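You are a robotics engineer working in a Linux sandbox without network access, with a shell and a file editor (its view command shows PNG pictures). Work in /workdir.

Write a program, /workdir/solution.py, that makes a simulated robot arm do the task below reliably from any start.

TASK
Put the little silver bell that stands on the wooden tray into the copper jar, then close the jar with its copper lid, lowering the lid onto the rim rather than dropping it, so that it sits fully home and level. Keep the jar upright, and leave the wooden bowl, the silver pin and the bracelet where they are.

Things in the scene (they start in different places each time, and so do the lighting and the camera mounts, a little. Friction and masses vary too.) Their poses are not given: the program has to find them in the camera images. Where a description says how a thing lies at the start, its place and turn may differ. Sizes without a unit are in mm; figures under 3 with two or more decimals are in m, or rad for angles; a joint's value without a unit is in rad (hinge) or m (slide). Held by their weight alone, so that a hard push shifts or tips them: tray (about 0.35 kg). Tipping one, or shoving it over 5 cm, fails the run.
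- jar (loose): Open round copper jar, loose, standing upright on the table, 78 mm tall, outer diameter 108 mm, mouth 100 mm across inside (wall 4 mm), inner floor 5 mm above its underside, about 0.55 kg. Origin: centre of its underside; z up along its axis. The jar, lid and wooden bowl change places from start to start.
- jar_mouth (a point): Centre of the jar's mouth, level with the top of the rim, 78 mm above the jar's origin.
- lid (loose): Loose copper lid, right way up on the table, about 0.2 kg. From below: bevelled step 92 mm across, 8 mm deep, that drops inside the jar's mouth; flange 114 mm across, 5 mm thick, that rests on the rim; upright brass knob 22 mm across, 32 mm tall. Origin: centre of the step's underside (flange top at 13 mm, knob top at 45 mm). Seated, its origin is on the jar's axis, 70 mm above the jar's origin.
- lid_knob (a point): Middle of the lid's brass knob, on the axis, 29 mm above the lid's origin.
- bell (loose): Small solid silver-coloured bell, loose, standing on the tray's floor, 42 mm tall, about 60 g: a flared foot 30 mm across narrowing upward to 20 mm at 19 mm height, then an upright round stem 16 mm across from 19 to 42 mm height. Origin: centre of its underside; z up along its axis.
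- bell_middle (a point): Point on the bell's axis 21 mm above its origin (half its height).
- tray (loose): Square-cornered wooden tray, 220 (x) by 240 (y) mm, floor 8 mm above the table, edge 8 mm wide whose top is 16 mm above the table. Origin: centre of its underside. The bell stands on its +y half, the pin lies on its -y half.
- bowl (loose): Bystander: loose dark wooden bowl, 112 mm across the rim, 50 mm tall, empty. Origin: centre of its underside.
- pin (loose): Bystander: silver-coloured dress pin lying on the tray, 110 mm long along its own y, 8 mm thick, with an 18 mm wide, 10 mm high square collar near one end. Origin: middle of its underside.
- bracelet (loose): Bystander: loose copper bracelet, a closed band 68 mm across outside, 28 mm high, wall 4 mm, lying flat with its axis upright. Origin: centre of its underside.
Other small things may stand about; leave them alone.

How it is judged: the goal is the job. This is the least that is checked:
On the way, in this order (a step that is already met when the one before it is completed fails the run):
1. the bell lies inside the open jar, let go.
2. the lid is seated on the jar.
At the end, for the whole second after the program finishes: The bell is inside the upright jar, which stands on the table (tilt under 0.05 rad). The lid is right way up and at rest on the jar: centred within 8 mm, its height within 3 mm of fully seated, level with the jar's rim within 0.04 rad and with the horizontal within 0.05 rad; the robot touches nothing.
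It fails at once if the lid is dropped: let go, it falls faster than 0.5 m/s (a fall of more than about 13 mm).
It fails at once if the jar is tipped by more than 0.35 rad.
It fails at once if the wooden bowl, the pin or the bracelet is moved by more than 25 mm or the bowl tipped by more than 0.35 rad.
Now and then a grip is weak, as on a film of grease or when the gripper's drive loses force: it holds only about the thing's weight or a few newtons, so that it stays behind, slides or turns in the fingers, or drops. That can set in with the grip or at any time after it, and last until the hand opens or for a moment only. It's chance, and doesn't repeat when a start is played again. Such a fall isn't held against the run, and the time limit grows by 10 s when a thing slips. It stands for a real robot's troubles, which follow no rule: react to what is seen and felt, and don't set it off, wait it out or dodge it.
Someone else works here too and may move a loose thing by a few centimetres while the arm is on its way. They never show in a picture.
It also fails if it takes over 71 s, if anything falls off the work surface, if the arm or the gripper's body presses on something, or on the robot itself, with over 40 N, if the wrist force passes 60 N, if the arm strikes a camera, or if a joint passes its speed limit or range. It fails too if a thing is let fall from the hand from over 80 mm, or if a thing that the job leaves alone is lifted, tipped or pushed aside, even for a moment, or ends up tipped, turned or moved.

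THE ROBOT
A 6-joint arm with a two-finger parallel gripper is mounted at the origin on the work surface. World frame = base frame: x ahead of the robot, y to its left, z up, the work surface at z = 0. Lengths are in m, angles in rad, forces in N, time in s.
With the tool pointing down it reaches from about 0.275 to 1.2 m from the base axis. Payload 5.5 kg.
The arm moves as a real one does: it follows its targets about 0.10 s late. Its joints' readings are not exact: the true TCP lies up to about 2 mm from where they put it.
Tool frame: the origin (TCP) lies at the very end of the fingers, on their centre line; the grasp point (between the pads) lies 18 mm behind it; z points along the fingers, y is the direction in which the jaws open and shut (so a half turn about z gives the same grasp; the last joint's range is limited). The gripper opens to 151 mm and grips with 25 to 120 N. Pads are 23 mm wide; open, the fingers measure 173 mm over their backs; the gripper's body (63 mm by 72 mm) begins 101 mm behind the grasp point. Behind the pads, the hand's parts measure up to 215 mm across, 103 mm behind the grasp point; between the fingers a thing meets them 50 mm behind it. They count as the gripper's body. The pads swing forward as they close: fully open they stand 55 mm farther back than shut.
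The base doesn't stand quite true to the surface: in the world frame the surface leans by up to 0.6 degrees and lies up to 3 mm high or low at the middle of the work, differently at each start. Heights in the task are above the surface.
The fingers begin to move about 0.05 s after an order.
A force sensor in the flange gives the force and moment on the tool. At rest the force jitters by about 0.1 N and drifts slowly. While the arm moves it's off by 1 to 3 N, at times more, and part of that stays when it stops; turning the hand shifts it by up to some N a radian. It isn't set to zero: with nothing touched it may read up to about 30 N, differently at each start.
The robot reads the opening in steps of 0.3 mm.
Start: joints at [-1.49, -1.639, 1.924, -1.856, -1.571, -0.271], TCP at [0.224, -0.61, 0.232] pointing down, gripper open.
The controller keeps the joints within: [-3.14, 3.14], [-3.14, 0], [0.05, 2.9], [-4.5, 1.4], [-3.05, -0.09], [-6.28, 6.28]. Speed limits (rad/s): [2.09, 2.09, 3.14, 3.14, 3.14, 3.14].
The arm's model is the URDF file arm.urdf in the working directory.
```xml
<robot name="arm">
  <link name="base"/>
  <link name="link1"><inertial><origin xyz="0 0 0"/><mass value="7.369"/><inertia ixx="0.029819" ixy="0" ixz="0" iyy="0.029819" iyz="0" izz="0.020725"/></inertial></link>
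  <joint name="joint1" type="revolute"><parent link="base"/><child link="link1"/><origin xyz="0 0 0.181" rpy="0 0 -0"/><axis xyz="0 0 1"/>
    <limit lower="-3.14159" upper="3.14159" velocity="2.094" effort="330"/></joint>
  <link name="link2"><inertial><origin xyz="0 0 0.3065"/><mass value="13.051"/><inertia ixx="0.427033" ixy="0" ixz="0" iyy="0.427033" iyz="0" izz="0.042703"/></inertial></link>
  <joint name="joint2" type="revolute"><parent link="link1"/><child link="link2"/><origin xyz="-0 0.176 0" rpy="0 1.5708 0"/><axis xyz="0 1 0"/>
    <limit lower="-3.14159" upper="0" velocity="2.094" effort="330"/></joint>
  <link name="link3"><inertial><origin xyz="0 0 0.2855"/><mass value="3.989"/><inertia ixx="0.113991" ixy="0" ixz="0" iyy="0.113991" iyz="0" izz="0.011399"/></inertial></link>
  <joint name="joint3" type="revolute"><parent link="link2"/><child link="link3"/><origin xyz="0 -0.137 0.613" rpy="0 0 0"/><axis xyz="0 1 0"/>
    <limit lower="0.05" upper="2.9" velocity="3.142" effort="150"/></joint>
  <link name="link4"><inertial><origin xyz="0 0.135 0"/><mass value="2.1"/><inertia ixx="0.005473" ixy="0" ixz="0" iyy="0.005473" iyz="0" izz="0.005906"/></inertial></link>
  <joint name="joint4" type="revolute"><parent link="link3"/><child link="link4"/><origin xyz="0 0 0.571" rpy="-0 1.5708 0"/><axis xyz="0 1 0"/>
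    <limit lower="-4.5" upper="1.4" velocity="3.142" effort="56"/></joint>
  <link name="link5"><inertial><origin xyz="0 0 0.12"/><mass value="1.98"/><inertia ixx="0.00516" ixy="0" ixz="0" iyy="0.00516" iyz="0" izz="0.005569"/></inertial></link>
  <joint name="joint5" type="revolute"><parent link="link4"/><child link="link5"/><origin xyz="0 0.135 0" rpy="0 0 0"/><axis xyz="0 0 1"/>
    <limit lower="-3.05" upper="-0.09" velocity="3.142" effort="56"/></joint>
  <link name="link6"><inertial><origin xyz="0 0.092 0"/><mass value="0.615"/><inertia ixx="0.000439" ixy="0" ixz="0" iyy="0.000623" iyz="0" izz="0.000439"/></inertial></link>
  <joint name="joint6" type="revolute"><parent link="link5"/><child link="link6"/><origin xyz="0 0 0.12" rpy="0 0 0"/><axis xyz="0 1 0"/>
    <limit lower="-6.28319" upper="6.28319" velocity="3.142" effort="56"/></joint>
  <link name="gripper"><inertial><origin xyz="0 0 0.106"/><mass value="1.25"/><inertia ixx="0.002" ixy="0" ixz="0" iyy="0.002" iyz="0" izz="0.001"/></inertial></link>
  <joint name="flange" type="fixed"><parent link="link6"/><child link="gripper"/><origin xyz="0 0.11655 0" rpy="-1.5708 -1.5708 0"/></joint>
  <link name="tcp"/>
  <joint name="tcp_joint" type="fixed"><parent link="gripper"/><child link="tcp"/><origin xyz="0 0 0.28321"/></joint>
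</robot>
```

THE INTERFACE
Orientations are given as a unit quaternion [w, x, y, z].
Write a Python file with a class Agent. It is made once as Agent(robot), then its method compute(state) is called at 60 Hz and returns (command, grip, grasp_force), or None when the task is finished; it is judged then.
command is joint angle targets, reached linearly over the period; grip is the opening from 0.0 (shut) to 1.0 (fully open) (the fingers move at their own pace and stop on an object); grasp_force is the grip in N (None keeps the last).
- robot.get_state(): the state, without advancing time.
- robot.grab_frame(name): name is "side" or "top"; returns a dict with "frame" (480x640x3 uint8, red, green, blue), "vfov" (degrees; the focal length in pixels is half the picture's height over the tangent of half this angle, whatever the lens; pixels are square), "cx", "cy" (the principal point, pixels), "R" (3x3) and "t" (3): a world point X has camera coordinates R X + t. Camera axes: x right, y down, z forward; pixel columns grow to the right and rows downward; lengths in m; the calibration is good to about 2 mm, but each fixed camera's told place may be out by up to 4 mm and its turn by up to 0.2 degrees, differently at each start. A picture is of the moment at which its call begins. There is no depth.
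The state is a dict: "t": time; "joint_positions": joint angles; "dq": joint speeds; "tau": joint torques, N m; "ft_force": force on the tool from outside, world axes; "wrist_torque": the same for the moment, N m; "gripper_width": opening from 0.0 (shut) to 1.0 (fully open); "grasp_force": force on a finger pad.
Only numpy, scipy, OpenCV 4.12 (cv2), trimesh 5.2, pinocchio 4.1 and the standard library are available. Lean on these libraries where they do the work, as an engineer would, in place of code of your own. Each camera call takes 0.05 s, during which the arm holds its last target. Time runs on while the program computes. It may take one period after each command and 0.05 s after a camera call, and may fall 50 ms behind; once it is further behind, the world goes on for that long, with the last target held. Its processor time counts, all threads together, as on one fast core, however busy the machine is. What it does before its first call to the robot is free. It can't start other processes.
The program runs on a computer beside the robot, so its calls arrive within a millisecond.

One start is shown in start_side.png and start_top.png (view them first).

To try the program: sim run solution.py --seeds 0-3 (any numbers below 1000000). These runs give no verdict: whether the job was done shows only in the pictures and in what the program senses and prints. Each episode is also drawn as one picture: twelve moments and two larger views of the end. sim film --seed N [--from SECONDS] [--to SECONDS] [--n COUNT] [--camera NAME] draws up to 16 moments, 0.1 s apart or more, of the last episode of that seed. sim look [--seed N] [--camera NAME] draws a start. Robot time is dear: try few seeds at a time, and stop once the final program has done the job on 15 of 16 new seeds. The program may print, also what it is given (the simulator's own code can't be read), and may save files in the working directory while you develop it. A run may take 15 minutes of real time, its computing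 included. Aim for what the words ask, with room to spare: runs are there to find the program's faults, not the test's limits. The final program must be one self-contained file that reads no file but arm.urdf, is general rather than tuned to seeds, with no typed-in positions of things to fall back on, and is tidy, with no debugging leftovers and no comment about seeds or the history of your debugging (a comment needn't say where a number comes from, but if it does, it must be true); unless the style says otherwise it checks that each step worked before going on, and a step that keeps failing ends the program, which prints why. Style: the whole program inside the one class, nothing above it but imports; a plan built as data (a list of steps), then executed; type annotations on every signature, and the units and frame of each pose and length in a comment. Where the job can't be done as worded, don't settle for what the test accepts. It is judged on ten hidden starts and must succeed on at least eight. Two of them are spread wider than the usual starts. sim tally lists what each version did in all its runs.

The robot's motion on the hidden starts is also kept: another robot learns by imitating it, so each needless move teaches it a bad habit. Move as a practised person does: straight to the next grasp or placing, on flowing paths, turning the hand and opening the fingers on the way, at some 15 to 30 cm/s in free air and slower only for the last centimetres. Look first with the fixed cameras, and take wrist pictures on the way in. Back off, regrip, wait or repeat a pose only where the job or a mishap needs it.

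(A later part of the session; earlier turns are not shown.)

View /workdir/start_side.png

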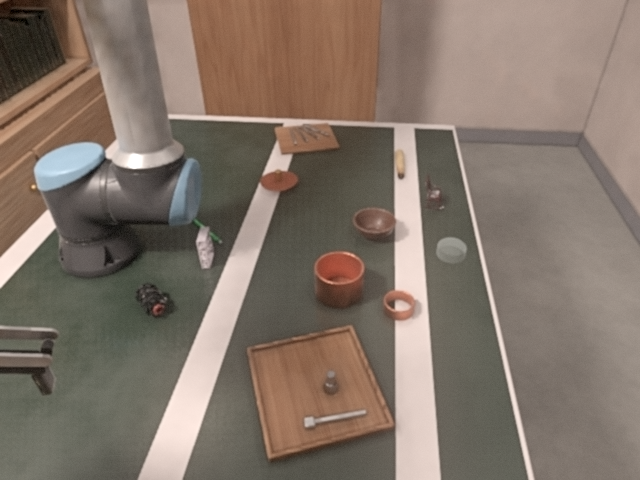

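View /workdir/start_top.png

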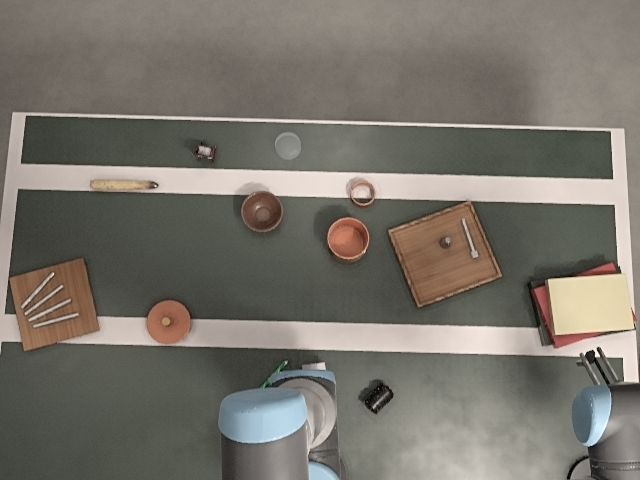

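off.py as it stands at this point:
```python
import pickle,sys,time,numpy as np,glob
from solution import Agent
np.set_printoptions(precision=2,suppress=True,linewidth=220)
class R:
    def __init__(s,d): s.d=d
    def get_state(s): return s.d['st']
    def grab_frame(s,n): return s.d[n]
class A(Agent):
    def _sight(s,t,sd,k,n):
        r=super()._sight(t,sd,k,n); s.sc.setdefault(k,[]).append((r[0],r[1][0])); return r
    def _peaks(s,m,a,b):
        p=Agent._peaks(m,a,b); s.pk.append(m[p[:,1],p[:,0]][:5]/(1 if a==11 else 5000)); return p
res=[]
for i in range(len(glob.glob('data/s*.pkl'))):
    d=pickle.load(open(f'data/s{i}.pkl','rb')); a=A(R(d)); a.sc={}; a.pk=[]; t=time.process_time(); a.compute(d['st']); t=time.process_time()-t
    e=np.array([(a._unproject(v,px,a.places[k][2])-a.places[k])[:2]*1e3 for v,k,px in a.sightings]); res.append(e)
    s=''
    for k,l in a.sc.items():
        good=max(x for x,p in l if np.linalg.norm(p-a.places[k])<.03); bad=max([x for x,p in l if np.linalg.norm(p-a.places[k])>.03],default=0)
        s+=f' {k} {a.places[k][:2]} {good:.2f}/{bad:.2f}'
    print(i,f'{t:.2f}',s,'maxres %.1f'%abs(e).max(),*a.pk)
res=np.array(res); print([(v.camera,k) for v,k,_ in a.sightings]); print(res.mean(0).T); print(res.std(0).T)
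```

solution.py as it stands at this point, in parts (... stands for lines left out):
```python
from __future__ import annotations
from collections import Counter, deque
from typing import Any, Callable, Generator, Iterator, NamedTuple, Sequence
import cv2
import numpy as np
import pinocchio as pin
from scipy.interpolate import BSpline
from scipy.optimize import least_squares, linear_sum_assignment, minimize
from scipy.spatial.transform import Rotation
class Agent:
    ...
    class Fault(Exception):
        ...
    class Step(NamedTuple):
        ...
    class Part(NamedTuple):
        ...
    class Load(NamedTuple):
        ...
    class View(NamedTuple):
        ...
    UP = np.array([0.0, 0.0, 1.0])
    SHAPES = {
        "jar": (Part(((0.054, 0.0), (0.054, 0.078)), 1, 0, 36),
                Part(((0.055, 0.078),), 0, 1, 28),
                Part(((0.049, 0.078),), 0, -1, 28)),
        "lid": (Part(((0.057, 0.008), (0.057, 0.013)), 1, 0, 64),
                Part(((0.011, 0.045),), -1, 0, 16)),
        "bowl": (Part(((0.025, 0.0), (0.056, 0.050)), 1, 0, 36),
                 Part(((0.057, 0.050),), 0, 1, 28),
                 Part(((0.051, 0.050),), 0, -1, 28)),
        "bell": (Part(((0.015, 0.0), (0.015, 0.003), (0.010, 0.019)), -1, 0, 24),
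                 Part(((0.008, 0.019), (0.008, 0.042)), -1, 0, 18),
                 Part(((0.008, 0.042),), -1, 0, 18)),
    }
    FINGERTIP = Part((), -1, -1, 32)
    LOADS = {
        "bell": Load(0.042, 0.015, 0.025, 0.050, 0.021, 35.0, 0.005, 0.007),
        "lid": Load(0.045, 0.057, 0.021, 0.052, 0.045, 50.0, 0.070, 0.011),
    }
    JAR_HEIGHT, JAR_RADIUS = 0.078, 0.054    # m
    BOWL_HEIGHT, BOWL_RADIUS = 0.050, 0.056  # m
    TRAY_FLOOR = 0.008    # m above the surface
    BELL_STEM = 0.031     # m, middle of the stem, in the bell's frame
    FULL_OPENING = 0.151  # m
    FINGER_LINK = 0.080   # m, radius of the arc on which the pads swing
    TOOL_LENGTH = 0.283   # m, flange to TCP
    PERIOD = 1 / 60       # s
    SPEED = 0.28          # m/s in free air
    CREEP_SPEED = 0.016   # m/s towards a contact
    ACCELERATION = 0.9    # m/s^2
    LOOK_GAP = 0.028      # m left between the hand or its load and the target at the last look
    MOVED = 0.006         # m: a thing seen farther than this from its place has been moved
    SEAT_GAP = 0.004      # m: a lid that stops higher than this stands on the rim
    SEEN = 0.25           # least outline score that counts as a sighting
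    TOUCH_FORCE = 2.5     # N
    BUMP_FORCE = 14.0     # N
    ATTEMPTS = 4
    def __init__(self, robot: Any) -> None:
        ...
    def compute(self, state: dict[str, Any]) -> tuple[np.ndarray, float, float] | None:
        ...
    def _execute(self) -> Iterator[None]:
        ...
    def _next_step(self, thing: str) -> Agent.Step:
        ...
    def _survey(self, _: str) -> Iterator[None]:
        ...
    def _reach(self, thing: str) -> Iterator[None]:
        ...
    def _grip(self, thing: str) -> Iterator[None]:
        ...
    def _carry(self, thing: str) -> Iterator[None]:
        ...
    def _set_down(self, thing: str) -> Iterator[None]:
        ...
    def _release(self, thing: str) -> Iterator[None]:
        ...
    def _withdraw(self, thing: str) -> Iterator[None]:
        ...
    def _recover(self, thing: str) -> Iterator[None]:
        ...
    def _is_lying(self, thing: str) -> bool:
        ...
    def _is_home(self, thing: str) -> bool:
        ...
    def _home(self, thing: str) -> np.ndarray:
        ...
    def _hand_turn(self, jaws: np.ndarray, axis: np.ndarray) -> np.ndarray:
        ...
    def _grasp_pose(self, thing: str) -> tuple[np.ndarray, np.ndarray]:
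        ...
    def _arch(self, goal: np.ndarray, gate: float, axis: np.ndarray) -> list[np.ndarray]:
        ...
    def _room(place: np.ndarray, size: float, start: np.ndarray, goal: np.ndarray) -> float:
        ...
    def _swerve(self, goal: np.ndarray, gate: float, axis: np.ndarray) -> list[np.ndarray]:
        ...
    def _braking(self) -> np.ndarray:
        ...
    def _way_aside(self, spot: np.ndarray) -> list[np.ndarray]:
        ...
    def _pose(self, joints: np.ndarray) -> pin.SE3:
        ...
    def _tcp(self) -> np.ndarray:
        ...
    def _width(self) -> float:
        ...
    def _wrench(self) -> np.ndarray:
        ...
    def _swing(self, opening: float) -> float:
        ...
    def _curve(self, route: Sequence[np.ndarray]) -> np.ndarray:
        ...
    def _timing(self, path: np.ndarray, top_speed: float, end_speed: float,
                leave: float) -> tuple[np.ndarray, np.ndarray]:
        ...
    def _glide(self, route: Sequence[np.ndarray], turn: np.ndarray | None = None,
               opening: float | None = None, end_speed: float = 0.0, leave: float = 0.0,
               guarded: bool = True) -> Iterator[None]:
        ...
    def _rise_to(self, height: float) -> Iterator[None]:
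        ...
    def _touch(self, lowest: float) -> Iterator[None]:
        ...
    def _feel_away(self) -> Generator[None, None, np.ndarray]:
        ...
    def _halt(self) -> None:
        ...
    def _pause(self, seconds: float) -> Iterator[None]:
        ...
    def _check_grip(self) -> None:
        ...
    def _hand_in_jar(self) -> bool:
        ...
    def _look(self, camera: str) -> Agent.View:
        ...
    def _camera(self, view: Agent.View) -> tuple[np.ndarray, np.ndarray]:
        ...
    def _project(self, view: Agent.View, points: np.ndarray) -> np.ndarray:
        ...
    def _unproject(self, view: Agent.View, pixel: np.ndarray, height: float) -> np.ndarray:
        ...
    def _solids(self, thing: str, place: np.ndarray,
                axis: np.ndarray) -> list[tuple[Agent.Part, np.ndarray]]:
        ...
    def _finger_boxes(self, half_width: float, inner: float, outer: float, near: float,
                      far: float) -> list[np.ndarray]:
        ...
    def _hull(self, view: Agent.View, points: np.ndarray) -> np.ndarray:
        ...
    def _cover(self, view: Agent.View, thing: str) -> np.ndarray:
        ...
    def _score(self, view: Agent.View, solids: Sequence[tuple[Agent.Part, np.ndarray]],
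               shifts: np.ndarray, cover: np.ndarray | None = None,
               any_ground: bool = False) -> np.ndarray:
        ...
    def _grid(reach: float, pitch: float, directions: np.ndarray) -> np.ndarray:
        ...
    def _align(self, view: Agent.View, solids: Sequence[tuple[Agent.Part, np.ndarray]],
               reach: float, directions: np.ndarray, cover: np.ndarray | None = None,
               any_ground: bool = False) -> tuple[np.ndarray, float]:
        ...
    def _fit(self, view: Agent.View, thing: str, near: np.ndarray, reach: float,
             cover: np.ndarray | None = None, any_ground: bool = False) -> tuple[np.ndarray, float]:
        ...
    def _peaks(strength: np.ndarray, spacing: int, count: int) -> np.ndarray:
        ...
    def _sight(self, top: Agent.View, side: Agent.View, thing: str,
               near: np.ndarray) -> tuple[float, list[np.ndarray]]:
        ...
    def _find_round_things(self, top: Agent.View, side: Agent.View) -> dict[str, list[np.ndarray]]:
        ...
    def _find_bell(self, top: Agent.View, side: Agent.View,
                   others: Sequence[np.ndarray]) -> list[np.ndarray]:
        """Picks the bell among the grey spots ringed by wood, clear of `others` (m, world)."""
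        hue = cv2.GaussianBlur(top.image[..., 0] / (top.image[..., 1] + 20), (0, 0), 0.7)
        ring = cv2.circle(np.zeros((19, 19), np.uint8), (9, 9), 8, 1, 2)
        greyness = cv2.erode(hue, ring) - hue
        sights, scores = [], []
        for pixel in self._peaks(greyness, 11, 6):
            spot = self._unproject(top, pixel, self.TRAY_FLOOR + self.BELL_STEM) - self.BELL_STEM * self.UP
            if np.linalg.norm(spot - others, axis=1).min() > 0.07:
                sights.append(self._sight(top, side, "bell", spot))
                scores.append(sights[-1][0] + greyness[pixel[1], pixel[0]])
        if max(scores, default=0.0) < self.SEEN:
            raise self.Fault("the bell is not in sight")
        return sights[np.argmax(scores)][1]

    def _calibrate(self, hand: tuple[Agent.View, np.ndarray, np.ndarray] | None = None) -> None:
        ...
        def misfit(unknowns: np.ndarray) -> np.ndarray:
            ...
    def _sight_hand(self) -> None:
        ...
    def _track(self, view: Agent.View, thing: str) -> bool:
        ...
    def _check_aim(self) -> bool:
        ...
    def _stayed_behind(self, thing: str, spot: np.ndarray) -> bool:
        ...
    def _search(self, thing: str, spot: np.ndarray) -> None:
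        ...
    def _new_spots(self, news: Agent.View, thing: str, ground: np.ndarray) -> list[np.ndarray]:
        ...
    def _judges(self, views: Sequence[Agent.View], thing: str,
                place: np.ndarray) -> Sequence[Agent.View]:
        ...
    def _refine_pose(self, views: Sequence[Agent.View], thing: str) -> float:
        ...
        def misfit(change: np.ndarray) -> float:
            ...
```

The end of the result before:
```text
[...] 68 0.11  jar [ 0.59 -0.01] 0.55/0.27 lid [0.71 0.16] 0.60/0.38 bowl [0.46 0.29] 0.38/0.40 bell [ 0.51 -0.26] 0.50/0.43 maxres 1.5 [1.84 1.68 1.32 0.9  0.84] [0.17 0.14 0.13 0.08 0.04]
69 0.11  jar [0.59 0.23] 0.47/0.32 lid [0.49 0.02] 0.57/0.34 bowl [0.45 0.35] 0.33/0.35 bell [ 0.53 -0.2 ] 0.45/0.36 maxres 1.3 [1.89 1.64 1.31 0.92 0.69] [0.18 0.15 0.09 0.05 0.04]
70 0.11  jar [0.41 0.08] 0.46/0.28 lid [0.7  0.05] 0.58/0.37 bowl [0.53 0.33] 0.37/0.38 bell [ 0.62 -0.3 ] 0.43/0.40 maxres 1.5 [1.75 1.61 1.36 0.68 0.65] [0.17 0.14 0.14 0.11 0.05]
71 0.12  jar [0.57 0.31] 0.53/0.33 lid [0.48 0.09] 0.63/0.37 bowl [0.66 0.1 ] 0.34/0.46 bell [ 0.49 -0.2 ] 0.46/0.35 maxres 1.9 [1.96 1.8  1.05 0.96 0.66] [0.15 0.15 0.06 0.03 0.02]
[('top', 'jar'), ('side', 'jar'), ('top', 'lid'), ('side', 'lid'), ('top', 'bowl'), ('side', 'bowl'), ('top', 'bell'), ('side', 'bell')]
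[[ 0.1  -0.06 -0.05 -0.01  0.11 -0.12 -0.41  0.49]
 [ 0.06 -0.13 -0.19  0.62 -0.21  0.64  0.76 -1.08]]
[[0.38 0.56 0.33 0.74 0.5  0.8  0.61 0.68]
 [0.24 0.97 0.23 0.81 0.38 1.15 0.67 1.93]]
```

```bash
cd /workdir; python3 - <<'E'
s=open('solution.py').read()
old="        greyness = cv2.erode(hue, ring) - hue\n"
assert old in s
s=s.replace(old,"        on_wood = cv2.blur((hue > 0.06).astype(np.float32), (45, 45)) > 0.4\n        greyness = (cv2.erode(hue, ring) - np.maximum(hue, 0)) * on_wood\n")
open('solution.py','w').write(s)
E
OMP_NUM_THREADS=1 python3 off.py | sed 's/ jar.*bell/ bell/; s/\[[12]\.[^]]*\]//' | paste - - | cut -c1-200
cat > devtail.py <<'E'

import pickle as _pk, time as _tm
np.set_printoptions(precision=1,suppress=True,linewidth=200)
_Base=Agent
class _Rec:
    def __init__(s,r): s.r=r; s.fr=[]
    def get_state(s): return s.r.get_state()
    def grab_frame(s,n):
        st=s.r.get_state(); f=s.r.grab_frame(n); a=s.a
        s.fr.append((n,f,st,dict(a.places),dict(a.axes),dict(a.camera_errors),a.held,a.hang)); return f
class Agent(_Base):
    def __init__(s,r):
        super().__init__(_Rec(r)); s.robot.a=s; s.log=[]; s.inj=None; s.phase=None; s.rng=np.random.default_rng()
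    def compute(s,st):
        o=super().compute(st)
        s.log.append(np.r_[st['t'],s.position,s._tcp(),st['ft_force'],st['wrist_torque'],st['gripper_width']*151,st['grasp_force']])
        if o is None:
            fn='data/r%d.pkl'%_tm.time_ns(); print('FILE',fn); _pk.dump((s.log,s.robot.fr,(s.places,s.axes)),open(fn,'wb'))
        return s.inject(o,st) if o else o
    def inject(s,o,st): return o
    def _sight_hand(s):
        b=dict(s.places); super()._sight_hand(); print('hand',s.last[0]*1e3,'%.2f'%s.last[1],'jar shift',(s.places['jar']-b['jar'])*1e3)
    def _align(s,*a,**k):
        s.last=super()._align(*a,**k); return s.last
    def _track(s,v,k):
        m=super()._track(v,k); print('%.1f track'%s.state['t'],k,s.last[0][:2]*1e3,'%.2f'%s.last[1],m,s.hang*1e3 if s.held=='lid' else ''); return m
    def _touch(s,l):
        yield from super()._touch(l)
        if s.held: print('%.1f touch'%s.state['t'],s.held,'%.1f'%((s.position-s._home(s.held))[2]*1e3),(s.wrenches[-1]-s.tare)[:3],'w %.1f'%(s._width()*1e3))
    def _is_home(s,k):
        print('home?',k,(s.places[k]-s.places['jar'])*1e3,s.axes[k]*100); return super()._is_home(k)
E
cat > dev.sh <<'E'
cat solution.py devtail.py $2 > dev.py
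sim run dev.py --seeds $1 | awk '/^seed [0-9]+:/{s=$2; sub(":","",s)} /FILE/{system("mv " $2 " data/run" s ".pkl"); next} /printed:/{next} {sub(/peaks \(.*\): /,""); print}'
E
bash dev.sh 0-3
```

```text
0 0.14  bell [ 0.44 -0.13] 0.53/0.42 maxres 2.7  [0.2  0.17 0.03 0.02 0.02]	1 0.13  bell [ 0.48 -0.33] 0.50/0.40 maxres 1.7  [0.2  0.14 0.04 0.04 0.03]
2 0.14  bell [ 0.5  -0.23] 0.47/0.36 maxres 1.6  [0.18 0.17 0.04 0.02 0.  ]	3 0.14  bell [ 0.57 -0.32] 0.43/0.40 maxres 1.2  [0.15 0.15 0.04 0.02 0.01]
4 0.12  bell [ 0.61 -0.27] 0.44/0.38 maxres 1.8  [0.15 0.14 0.05 0.03 0.01]	5 0.13  bell [ 0.66 -0.29] 0.44/0.38 maxres 1.7  [0.17 0.15 0.03 0.   0.  ]
6 0.13  bell [ 0.44 -0.17] 0.47/0.41 maxres 1.2  [0.15 0.13 0.06 0.04 0.04]	7 0.14  bell [ 0.33 -0.32] 0.46/0.40 maxres 1.4  [0.18 0.16 0.04 0.01 0.01]
8 0.13  bell [ 0.5 -0.2] 0.43/0.38 maxres 1.9  [0.17 0.16 0.05 0.04 0.01]	9 0.14  bell [ 0.44 -0.11] 0.52/0.40 maxres 1.4  [0.18 0.13 0.04 0.01 0.  ]
10 0.13  bell [ 0.44 -0.3 ] 0.44/0.49 maxres 2.7  [0.19 0.15 0.05 0.05 0.02]	11 0.13  bell [ 0.37 -0.25] 0.49/0.38 maxres 3.0  [0.17 0.17 0.07 0.04 0.02]
12 0.13  bell [ 0.42 -0.21] 0.50/0.28 maxres 1.6  [0.18 0.18 0.04 0.01 0.01]	13 0.13  bell [ 0.55 -0.28] 0.49/0.43 maxres 1.7  [0.17 0.12 0.03 0.01 0.  ]
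14 0.13  bell [ 0.6  -0.35] 0.45/0.39 maxres 1.7  [0.18 0.13 0.04 0.02 0.01]	15 0.13  bell [ 0.46 -0.35] 0.48/0.24 maxres 2.7  [0.15 0.14 0.01 0.01 0.01]
16 0.13  bell [ 0.62 -0.18] 0.48/0.38 maxres 1.9  [0.19 0.18 0.05 0.02 0.01]	17 0.14  bell [ 0.55 -0.31] 0.46/0.36 maxres 4.4  [0.14 0.14 0.02 0.01 0.  ]
18 0.12  bell [ 0.57 -0.18] 0.49/0.38 maxres 2.3  [0.17 0.17 0.07 0.06 0.03]	19 0.12  bell [ 0.52 -0.17] 0.48/0.38 maxres 2.7  [0.18 0.17 0.01 0.01 0.01]
20 0.12  bell [ 0.47 -0.29] 0.40/0.39 maxres 0.9  [0.17 0.13 0.05 0.05 0.03]	21 0.12  bell [ 0.44 -0.26] 0.46/0.38 maxres 1.0  [0.19 0.14 0.04 0.03 0.01]
22 0.12  bell [ 0.51 -0.21] 0.47/0.41 maxres 0.9  [0.24 0.19 0.03 0.03 0.03]	23 0.11  bell [ 0.4  -0.34] 0.46/0.41 maxres 1.8  [0.17 0.15 0.05 0.05 0.02]
24 0.11  bell [ 0.56 -0.38] 0.45/0.34 maxres 3.9  [0.17 0.13 0.04 0.02 0.01]	25 0.12  bell [ 0.43 -0.28] 0.44/0.41 maxres 2.1  [0.17 0.14 0.05 0.01 0.01]
26 0.12  bell [ 0.5  -0.34] 0.45/0.38 maxres 1.4  [0.16 0.16 0.05 0.04 0.02]	27 0.12  bell [ 0.49 -0.42] 0.47/0.37 maxres 1.2  [0.18 0.17 0.07 0.01 0.01]
28 0.12  bell [ 0.6  -0.22] 0.47/0.42 maxres 1.6  [0.18 0.15 0.02 0.01 0.01]	29 0.12  bell [ 0.46 -0.41] 0.46/0.40 maxres 1.4  [0.17 0.15 0.05 0.02 0.02]
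30 0.11  bell [ 0.45 -0.35] 0.49/0.25 maxres 1.0  [0.2  0.15 0.02 0.01 0.01]	31 0.13  bell [ 0.59 -0.25] 0.43/0.35 maxres 1.2  [0.16 0.15 0.04 0.03 0.01]
32 0.13  bell [ 0.58 -0.3 ] 0.47/0.39 maxres 1.7  [0.18 0.16 0.04 0.01 0.01]	33 0.14  bell [ 0.52 -0.22] 0.47/0.34 maxres 1.2  [0.19 0.16 0.05 0.05 0.05]
34 0.14  bell [ 0.34 -0.27] 0.44/0.42 maxres 1.7  [0.19 0.13 0.03 0.03 0.02]	35 0.14  bell [ 0.59 -0.36] 0.43/0.37 maxres 0.9  [0.14 0.12 0.04 0.04 0.02]
36 0.14  bell [ 0.62 -0.15] 0.49/0.40 maxres 1.7  [0.17 0.13 0.04 0.02 0.02]	37 0.14  bell [ 0.49 -0.25] 0.50/0.43 maxres 1.2  [0.16 0.1  0.04 0.01 0.01]
38 0.14  bell [ 0.66 -0.2 ] 0.48/0.43 maxres 1.1  [0.17 0.15 0.01 0.01 0.01]	39 0.12  bell [ 0.57 -0.35] 0.50/0.26 maxres 1.3  [0.18 0.18 0.04 0.01 0.01]
40 0.12  bell [ 0.45 -0.35] 0.49/0.43 maxres 3.3  [0.17 0.14 0.03 0.01 0.01]	41 0.12  bell [ 0.44 -0.19] 0.48/0.38 maxres 2.7  [0.19 0.15 0.05 0.02 0.02]
42 0.12  bell [ 0.45 -0.26] 0.44/0.40 maxres 1.8  [0.15 0.14 0.05 0.01 0.01]	43 0.12  bell [ 0.43 -0.29] 0.49/0.43 maxres 1.1  [0.18 0.15 0.04 0.03 0.02]
44 0.12  bell [ 0.49 -0.13] 0.49/0.36 maxres 1.6  [0.18 0.17 0.05 0.03 0.01]	45 0.12  bell [ 0.47 -0.37] 0.48/0.44 maxres 1.6  [0.17 0.13 0.07 0.05 0.04]
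46 0.12  bell [ 0.35 -0.37] 0.44/0.48 maxres 2.0  [0.18 0.12 0.07 0.04 0.04]	47 0.12  bell [ 0.59 -0.23] 0.48/0.38 maxres 1.5  [0.2  0.19 0.05 0.02 0.01]
48 0.12  bell [ 0.43 -0.4 ] 0.45/0.40 maxres 0.9  [0.18 0.16 0.04 0.01 0.01]	49 0.12  bell [ 0.57 -0.2 ] 0.43/0.37 maxres 2.9  [0.16 0.15 0.03 0.01 0.01]
50 0.12  bell [ 0.38 -0.36] 0.43/0.23 maxres 3.2  [0.16 0.16 0.05 0.02 0.01]	51 0.12  bell [ 0.53 -0.33] 0.50/0.40 maxres 1.3  [0.18 0.16 0.07 0.05 0.01]
52 0.12  bell [ 0.49 -0.25] 0.49/0.40 maxres 2.2  [0.18 0.15 0.04 0.02 0.02]	53 0.12  bell [ 0.61 -0.24] 0.48/0.25 maxres 1.2  [0.17 0.17 0.02 0.01 0.01]
54 0.12  bell [ 0.53 -0.18] 0.49/0.37 maxres 1.3  [0.18 0.15 0.05 0.05 0.05]	55 0.12  bell [ 0.55 -0.32] 0.47/0.40 maxres 2.5  [0.18 0.17 0.04 0.03 0.03]
56 0.12  bell [ 0.55 -0.19] 0.48/0.40 maxres 1.5  [0.18 0.15 0.04 0.03 0.03]	57 0.12  bell [ 0.6 -0.3] 0.48/0.36 maxres 1.0  [0.16 0.16 0.05 0.04 0.02]
58 0.13  bell [ 0.58 -0.41] 0.46/0.37 maxres 1.7  [0.15 0.14 0.05 0.02 0.02]	59 0.14  bell [ 0.52 -0.16] 0.47/0.42 maxres 1.5  [0.18 0.14 0.05 0.04 0.02]
60 0.14  bell [ 0.55 -0.4 ] 0.45/0.26 maxres 1.9  [0.16 0.14 0.01 0.01 0.01]	61 0.14  bell [ 0.54 -0.24] 0.49/0.37 maxres 1.1  [0.18 0.11 0.07 0.02 0.01]
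62 0.15  bell [ 0.64 -0.26] 0.47/0.43 maxres 1.2  [0.19 0.15 0.07 0.03 0.02]	63 0.14  bell [ 0.5  -0.26] 0.48/0.40 maxres 1.6  [0.19 0.14 0.04 0.02 0.01]
64 0.14  bell [ 0.41 -0.26] 0.47/0.38 maxres 1.2  [0.17 0.16 0.04 0.04 0.03]	65 0.12  bell [ 0.36 -0.36] 0.50/0.25 maxres 2.8  [0.18 0.16 0.05 0.02 0.01]
66 0.12  bell [ 0.6  -0.22] 0.45/0.37 maxres 1.5  [0.18 0.16 0.05 0.04 0.03]	67 0.12  bell [ 0.59 -0.19] 0.50/0.37 maxres 2.1  [0.19 0.17 0.04 0.02 0.02]
68 0.12  bell [ 0.51 -0.26] 0.50/0.27 maxres 1.5  [0.16 0.14 0.03 0.01 0.01]	69 0.12  bell [ 0.53 -0.2 ] 0.45/0.24 maxres 1.3  [0.18 0.15 0.05 0.02 0.01]
70 0.12  bell [ 0.62 -0.3 ] 0.43/0.26 maxres 1.5  [0.17 0.14 0.03 0.01 0.01]	71 0.12  bell [ 0.49 -0.2 ] 0.46/0.35 maxres 1.9  [0.15 0.15 0.03 0.01 0.01]
[('top', 'jar'), ('side', 'jar'), ('top', 'lid'), ('side', 'lid'), ('top', 'bowl'), ('side', 'bowl'), ('top', 'bell'), ('side', 'bell')]	[[ 0.1  -0.05 -0.05 -0.01  0.11 -0.13 -0.43  0.44]
 [ 0.07 -0.14 -0.19  0.62 -0.2   0.63  0.74 -0.88]]	[[0.38 0.56 0.33 0.74 0.5  0.8  0.61 0.51]
 [0.24 0.97 0.23 0.81 0.38 1.17 0.65 0.82]]	
seed 0: ran (14.27 s, 0.07 s of it while the program computed)
  {'wrist_N': 13.12, 'joint_speed': 0.29}
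    2.6 track bell [ 1.3 -2.5] 0.49 False 
    hand [1.8 0.6 0.6] 0.33 jar shift [-1.4 -1.4 -0.2]
    5.8 track jar [ 0.6 -1.2] 0.48 False 
    7.1 touch bell 0.8 [-3.2  0.7 14.5] w 13.0
    8.6 track lid [0.  1.2] 0.63 False 
    11.0 track jar [ 0.  -0.6] 0.41 False [  0.    0.  -17.9]
    12.1 touch lid 3.7 [-1.1  0.4 12.8] w 18.6
    home? lid [-0.7 -6.2 73.7] [  0.   0. 100.]
    Done: the bell is in the jar and the lid is seated.
seed 1: ran (15.86 s, 0.07 s of it while the program computed)
  {'wrist_N': 16.28, 'joint_speed': 0.27}
    2.1 track bell [ 0.6 -0.6] 0.47 False 
    hand [-1.4  3.   3.9] 0.34 jar shift [ 0.4  0.6 -0.8]
    6.3 track jar [0.  1.3] 0.45 False 
    7.7 touch bell -1.7 [-3.2 -0.9 16.9] w 13.0
    9.8 track lid [0. 0.] 0.54 False 
    12.6 track jar [0.6 1.2] 0.33 False [ -2.5  -0.2 -19.1]
    13.7 touch lid 3.6 [-2.6 -1.3 14.6] w 18.6
    home? lid [-0.7 -3.  73.6] [  0.   0. 100.]
    Done: the bell is in the jar and the lid is seated.
seed 2: ran (44.41 s, 0.79 s of it while the program computed)
  {'wrist_N': 14.69, 'joint_speed': 0.25}; upsets: ['jar was moved 19 mm at 5.4 s']
    2.4 track bell [ 0.6 -1.9] 0.45 False 
    hand [3.6 1.6 1.5] 0.39 jar shift [-3.5 -1.5 -0.3]
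    6.0 track jar [15.6 -8.8] 0.52 True 
    7.6 touch bell 0.1 [-3.1 -0.1 14.3] w 12.7
    9.7 track lid [0. 0.] 0.70 False 
    12.6 track jar [-0.6  1.9] 0.40 False [  0.6  -0.  -20.4]
    13.8 touch lid 0.7 [-3.5 -0.8 13.3] w 18.6
    home? lid [-1.9 -9.9 70.7] [  0.   0. 100.]
    14.7 s, withdraw lid: the lid does not sit on the jar
    17.3 track jar [5.  7.6] 0.08 False 
    home? lid [-0.9 -5.  70.1] [ 1.  -6.1 99.8]
    19.4 track lid [0. 0.] 0.52 False 
    21.1 track jar [-0.6 -5.1] 0.37 False [  1.9  -0.  -17.9]
    21.7 touch lid 13.1 [-0.5 -1.9  5.7] w 18.3
    22.0 track jar [-0.6 -5.1] 0.29 False [  0.7  -0.  -21.1]
    23.1 touch lid 3.1 [-0.8 -0.5  3. ] w 18.3
    home? lid [ -2.3 -29.   73.1] [  0.   0. 100.]
    24.0 s, withdraw lid: the lid does not sit on the jar
    26.6 track jar [ -0.1 -17.4] 0.16 False 
    home? lid [ -1.4 -20.6  70.1] [ 1.2 -6.7 99.8]
    28.8 track lid [0. 0.] 0.52 False 
    30.6 track jar [ -2.5 -21.8] 0.36 True [  1.2  -0.  -19.2]
    31.6 touch lid 5.2 [-0.  -0.3  3.1] w 18.3
    31.9 track jar [1.9 5. ] 0.27 False [  0.    0.  -20.4]
    home? lid [ -3.2 -14.4  73.7] [  0.   0. 100.]
    32.8 s, withdraw lid: the lid does not sit on the jar
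    35.5 track jar [-2.6 -2.4] 0.19 False 
    home? lid [-2.3 -4.9 70. ] [ 1.1 -6.4 99.8]
    37.6 track lid [-0.6  0. ] 0.52 False 
    39.2 track jar [-1.3 -5.6] 0.37 False [  1.2  -0.  -19.2]
    39.8 touch lid 12.3 [-0.8 -0.9  4.7] w 18.3
    40.1 track jar [-0.7 -7.6] 0.32 True [  0.6  -0.  -21.7]
    40.1 s, set_down lid: the jar has moved
    40.9 track jar [-1.2  3.2] 0.38 False [  1.8  -0.  -17.3]
    41.9 touch lid 6.8 [-0.7 -0.3  3.5] w 18.3
    42.2 track jar [0.6 4.9] 0.26 False [ -0.1   0.  -19.8]
    home? lid [ -2.6 -16.9  74. ] [  0.   0. 100.]
    43.1 s, withdraw lid: the lid does not sit on the jar
    Giving up: 'withdraw lid' failed 4 times.
seed 3: ran (16.47 s, 0.07 s of it while the program computed)
  {'wrist_N': 16.79, 'joint_speed': 0.25}; upsets: ['jar was moved 25 mm at 5.5 s']
    2.4 track bell [ 0.6 -0.6] 0.39 False 
    hand [0. 0. 0.] 0.37 jar shift [-0.  0.  0.]
    6.5 track jar [-12.5  19.4] 0.36 True 
    7.9 touch bell 2.8 [-4.1 -1.1 17.1] w 12.5
    10.0 track lid [0.  1.2] 0.60 False 
    13.0 track jar [-2.5 -1.2] 0.32 False [  1.9   0.2 -22.3]
    14.3 touch lid -0.3 [-2.8  0.4 14.3] w 18.3
    home? lid [ 2.5 -3.7 69.7] [  0.   0. 100.]
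    Done: the bell is in the jar and the lid is seated.
seed 0 drawn, picture: /workdir/pics/film_81_0.png
seed 1 drawn, picture: /workdir/pics/film_81_1.png
seed 2 drawn, picture: /workdir/pics/film_81_2.png
seed 3 drawn, picture: /workdir/pics/film_81_3.png
4 run
```

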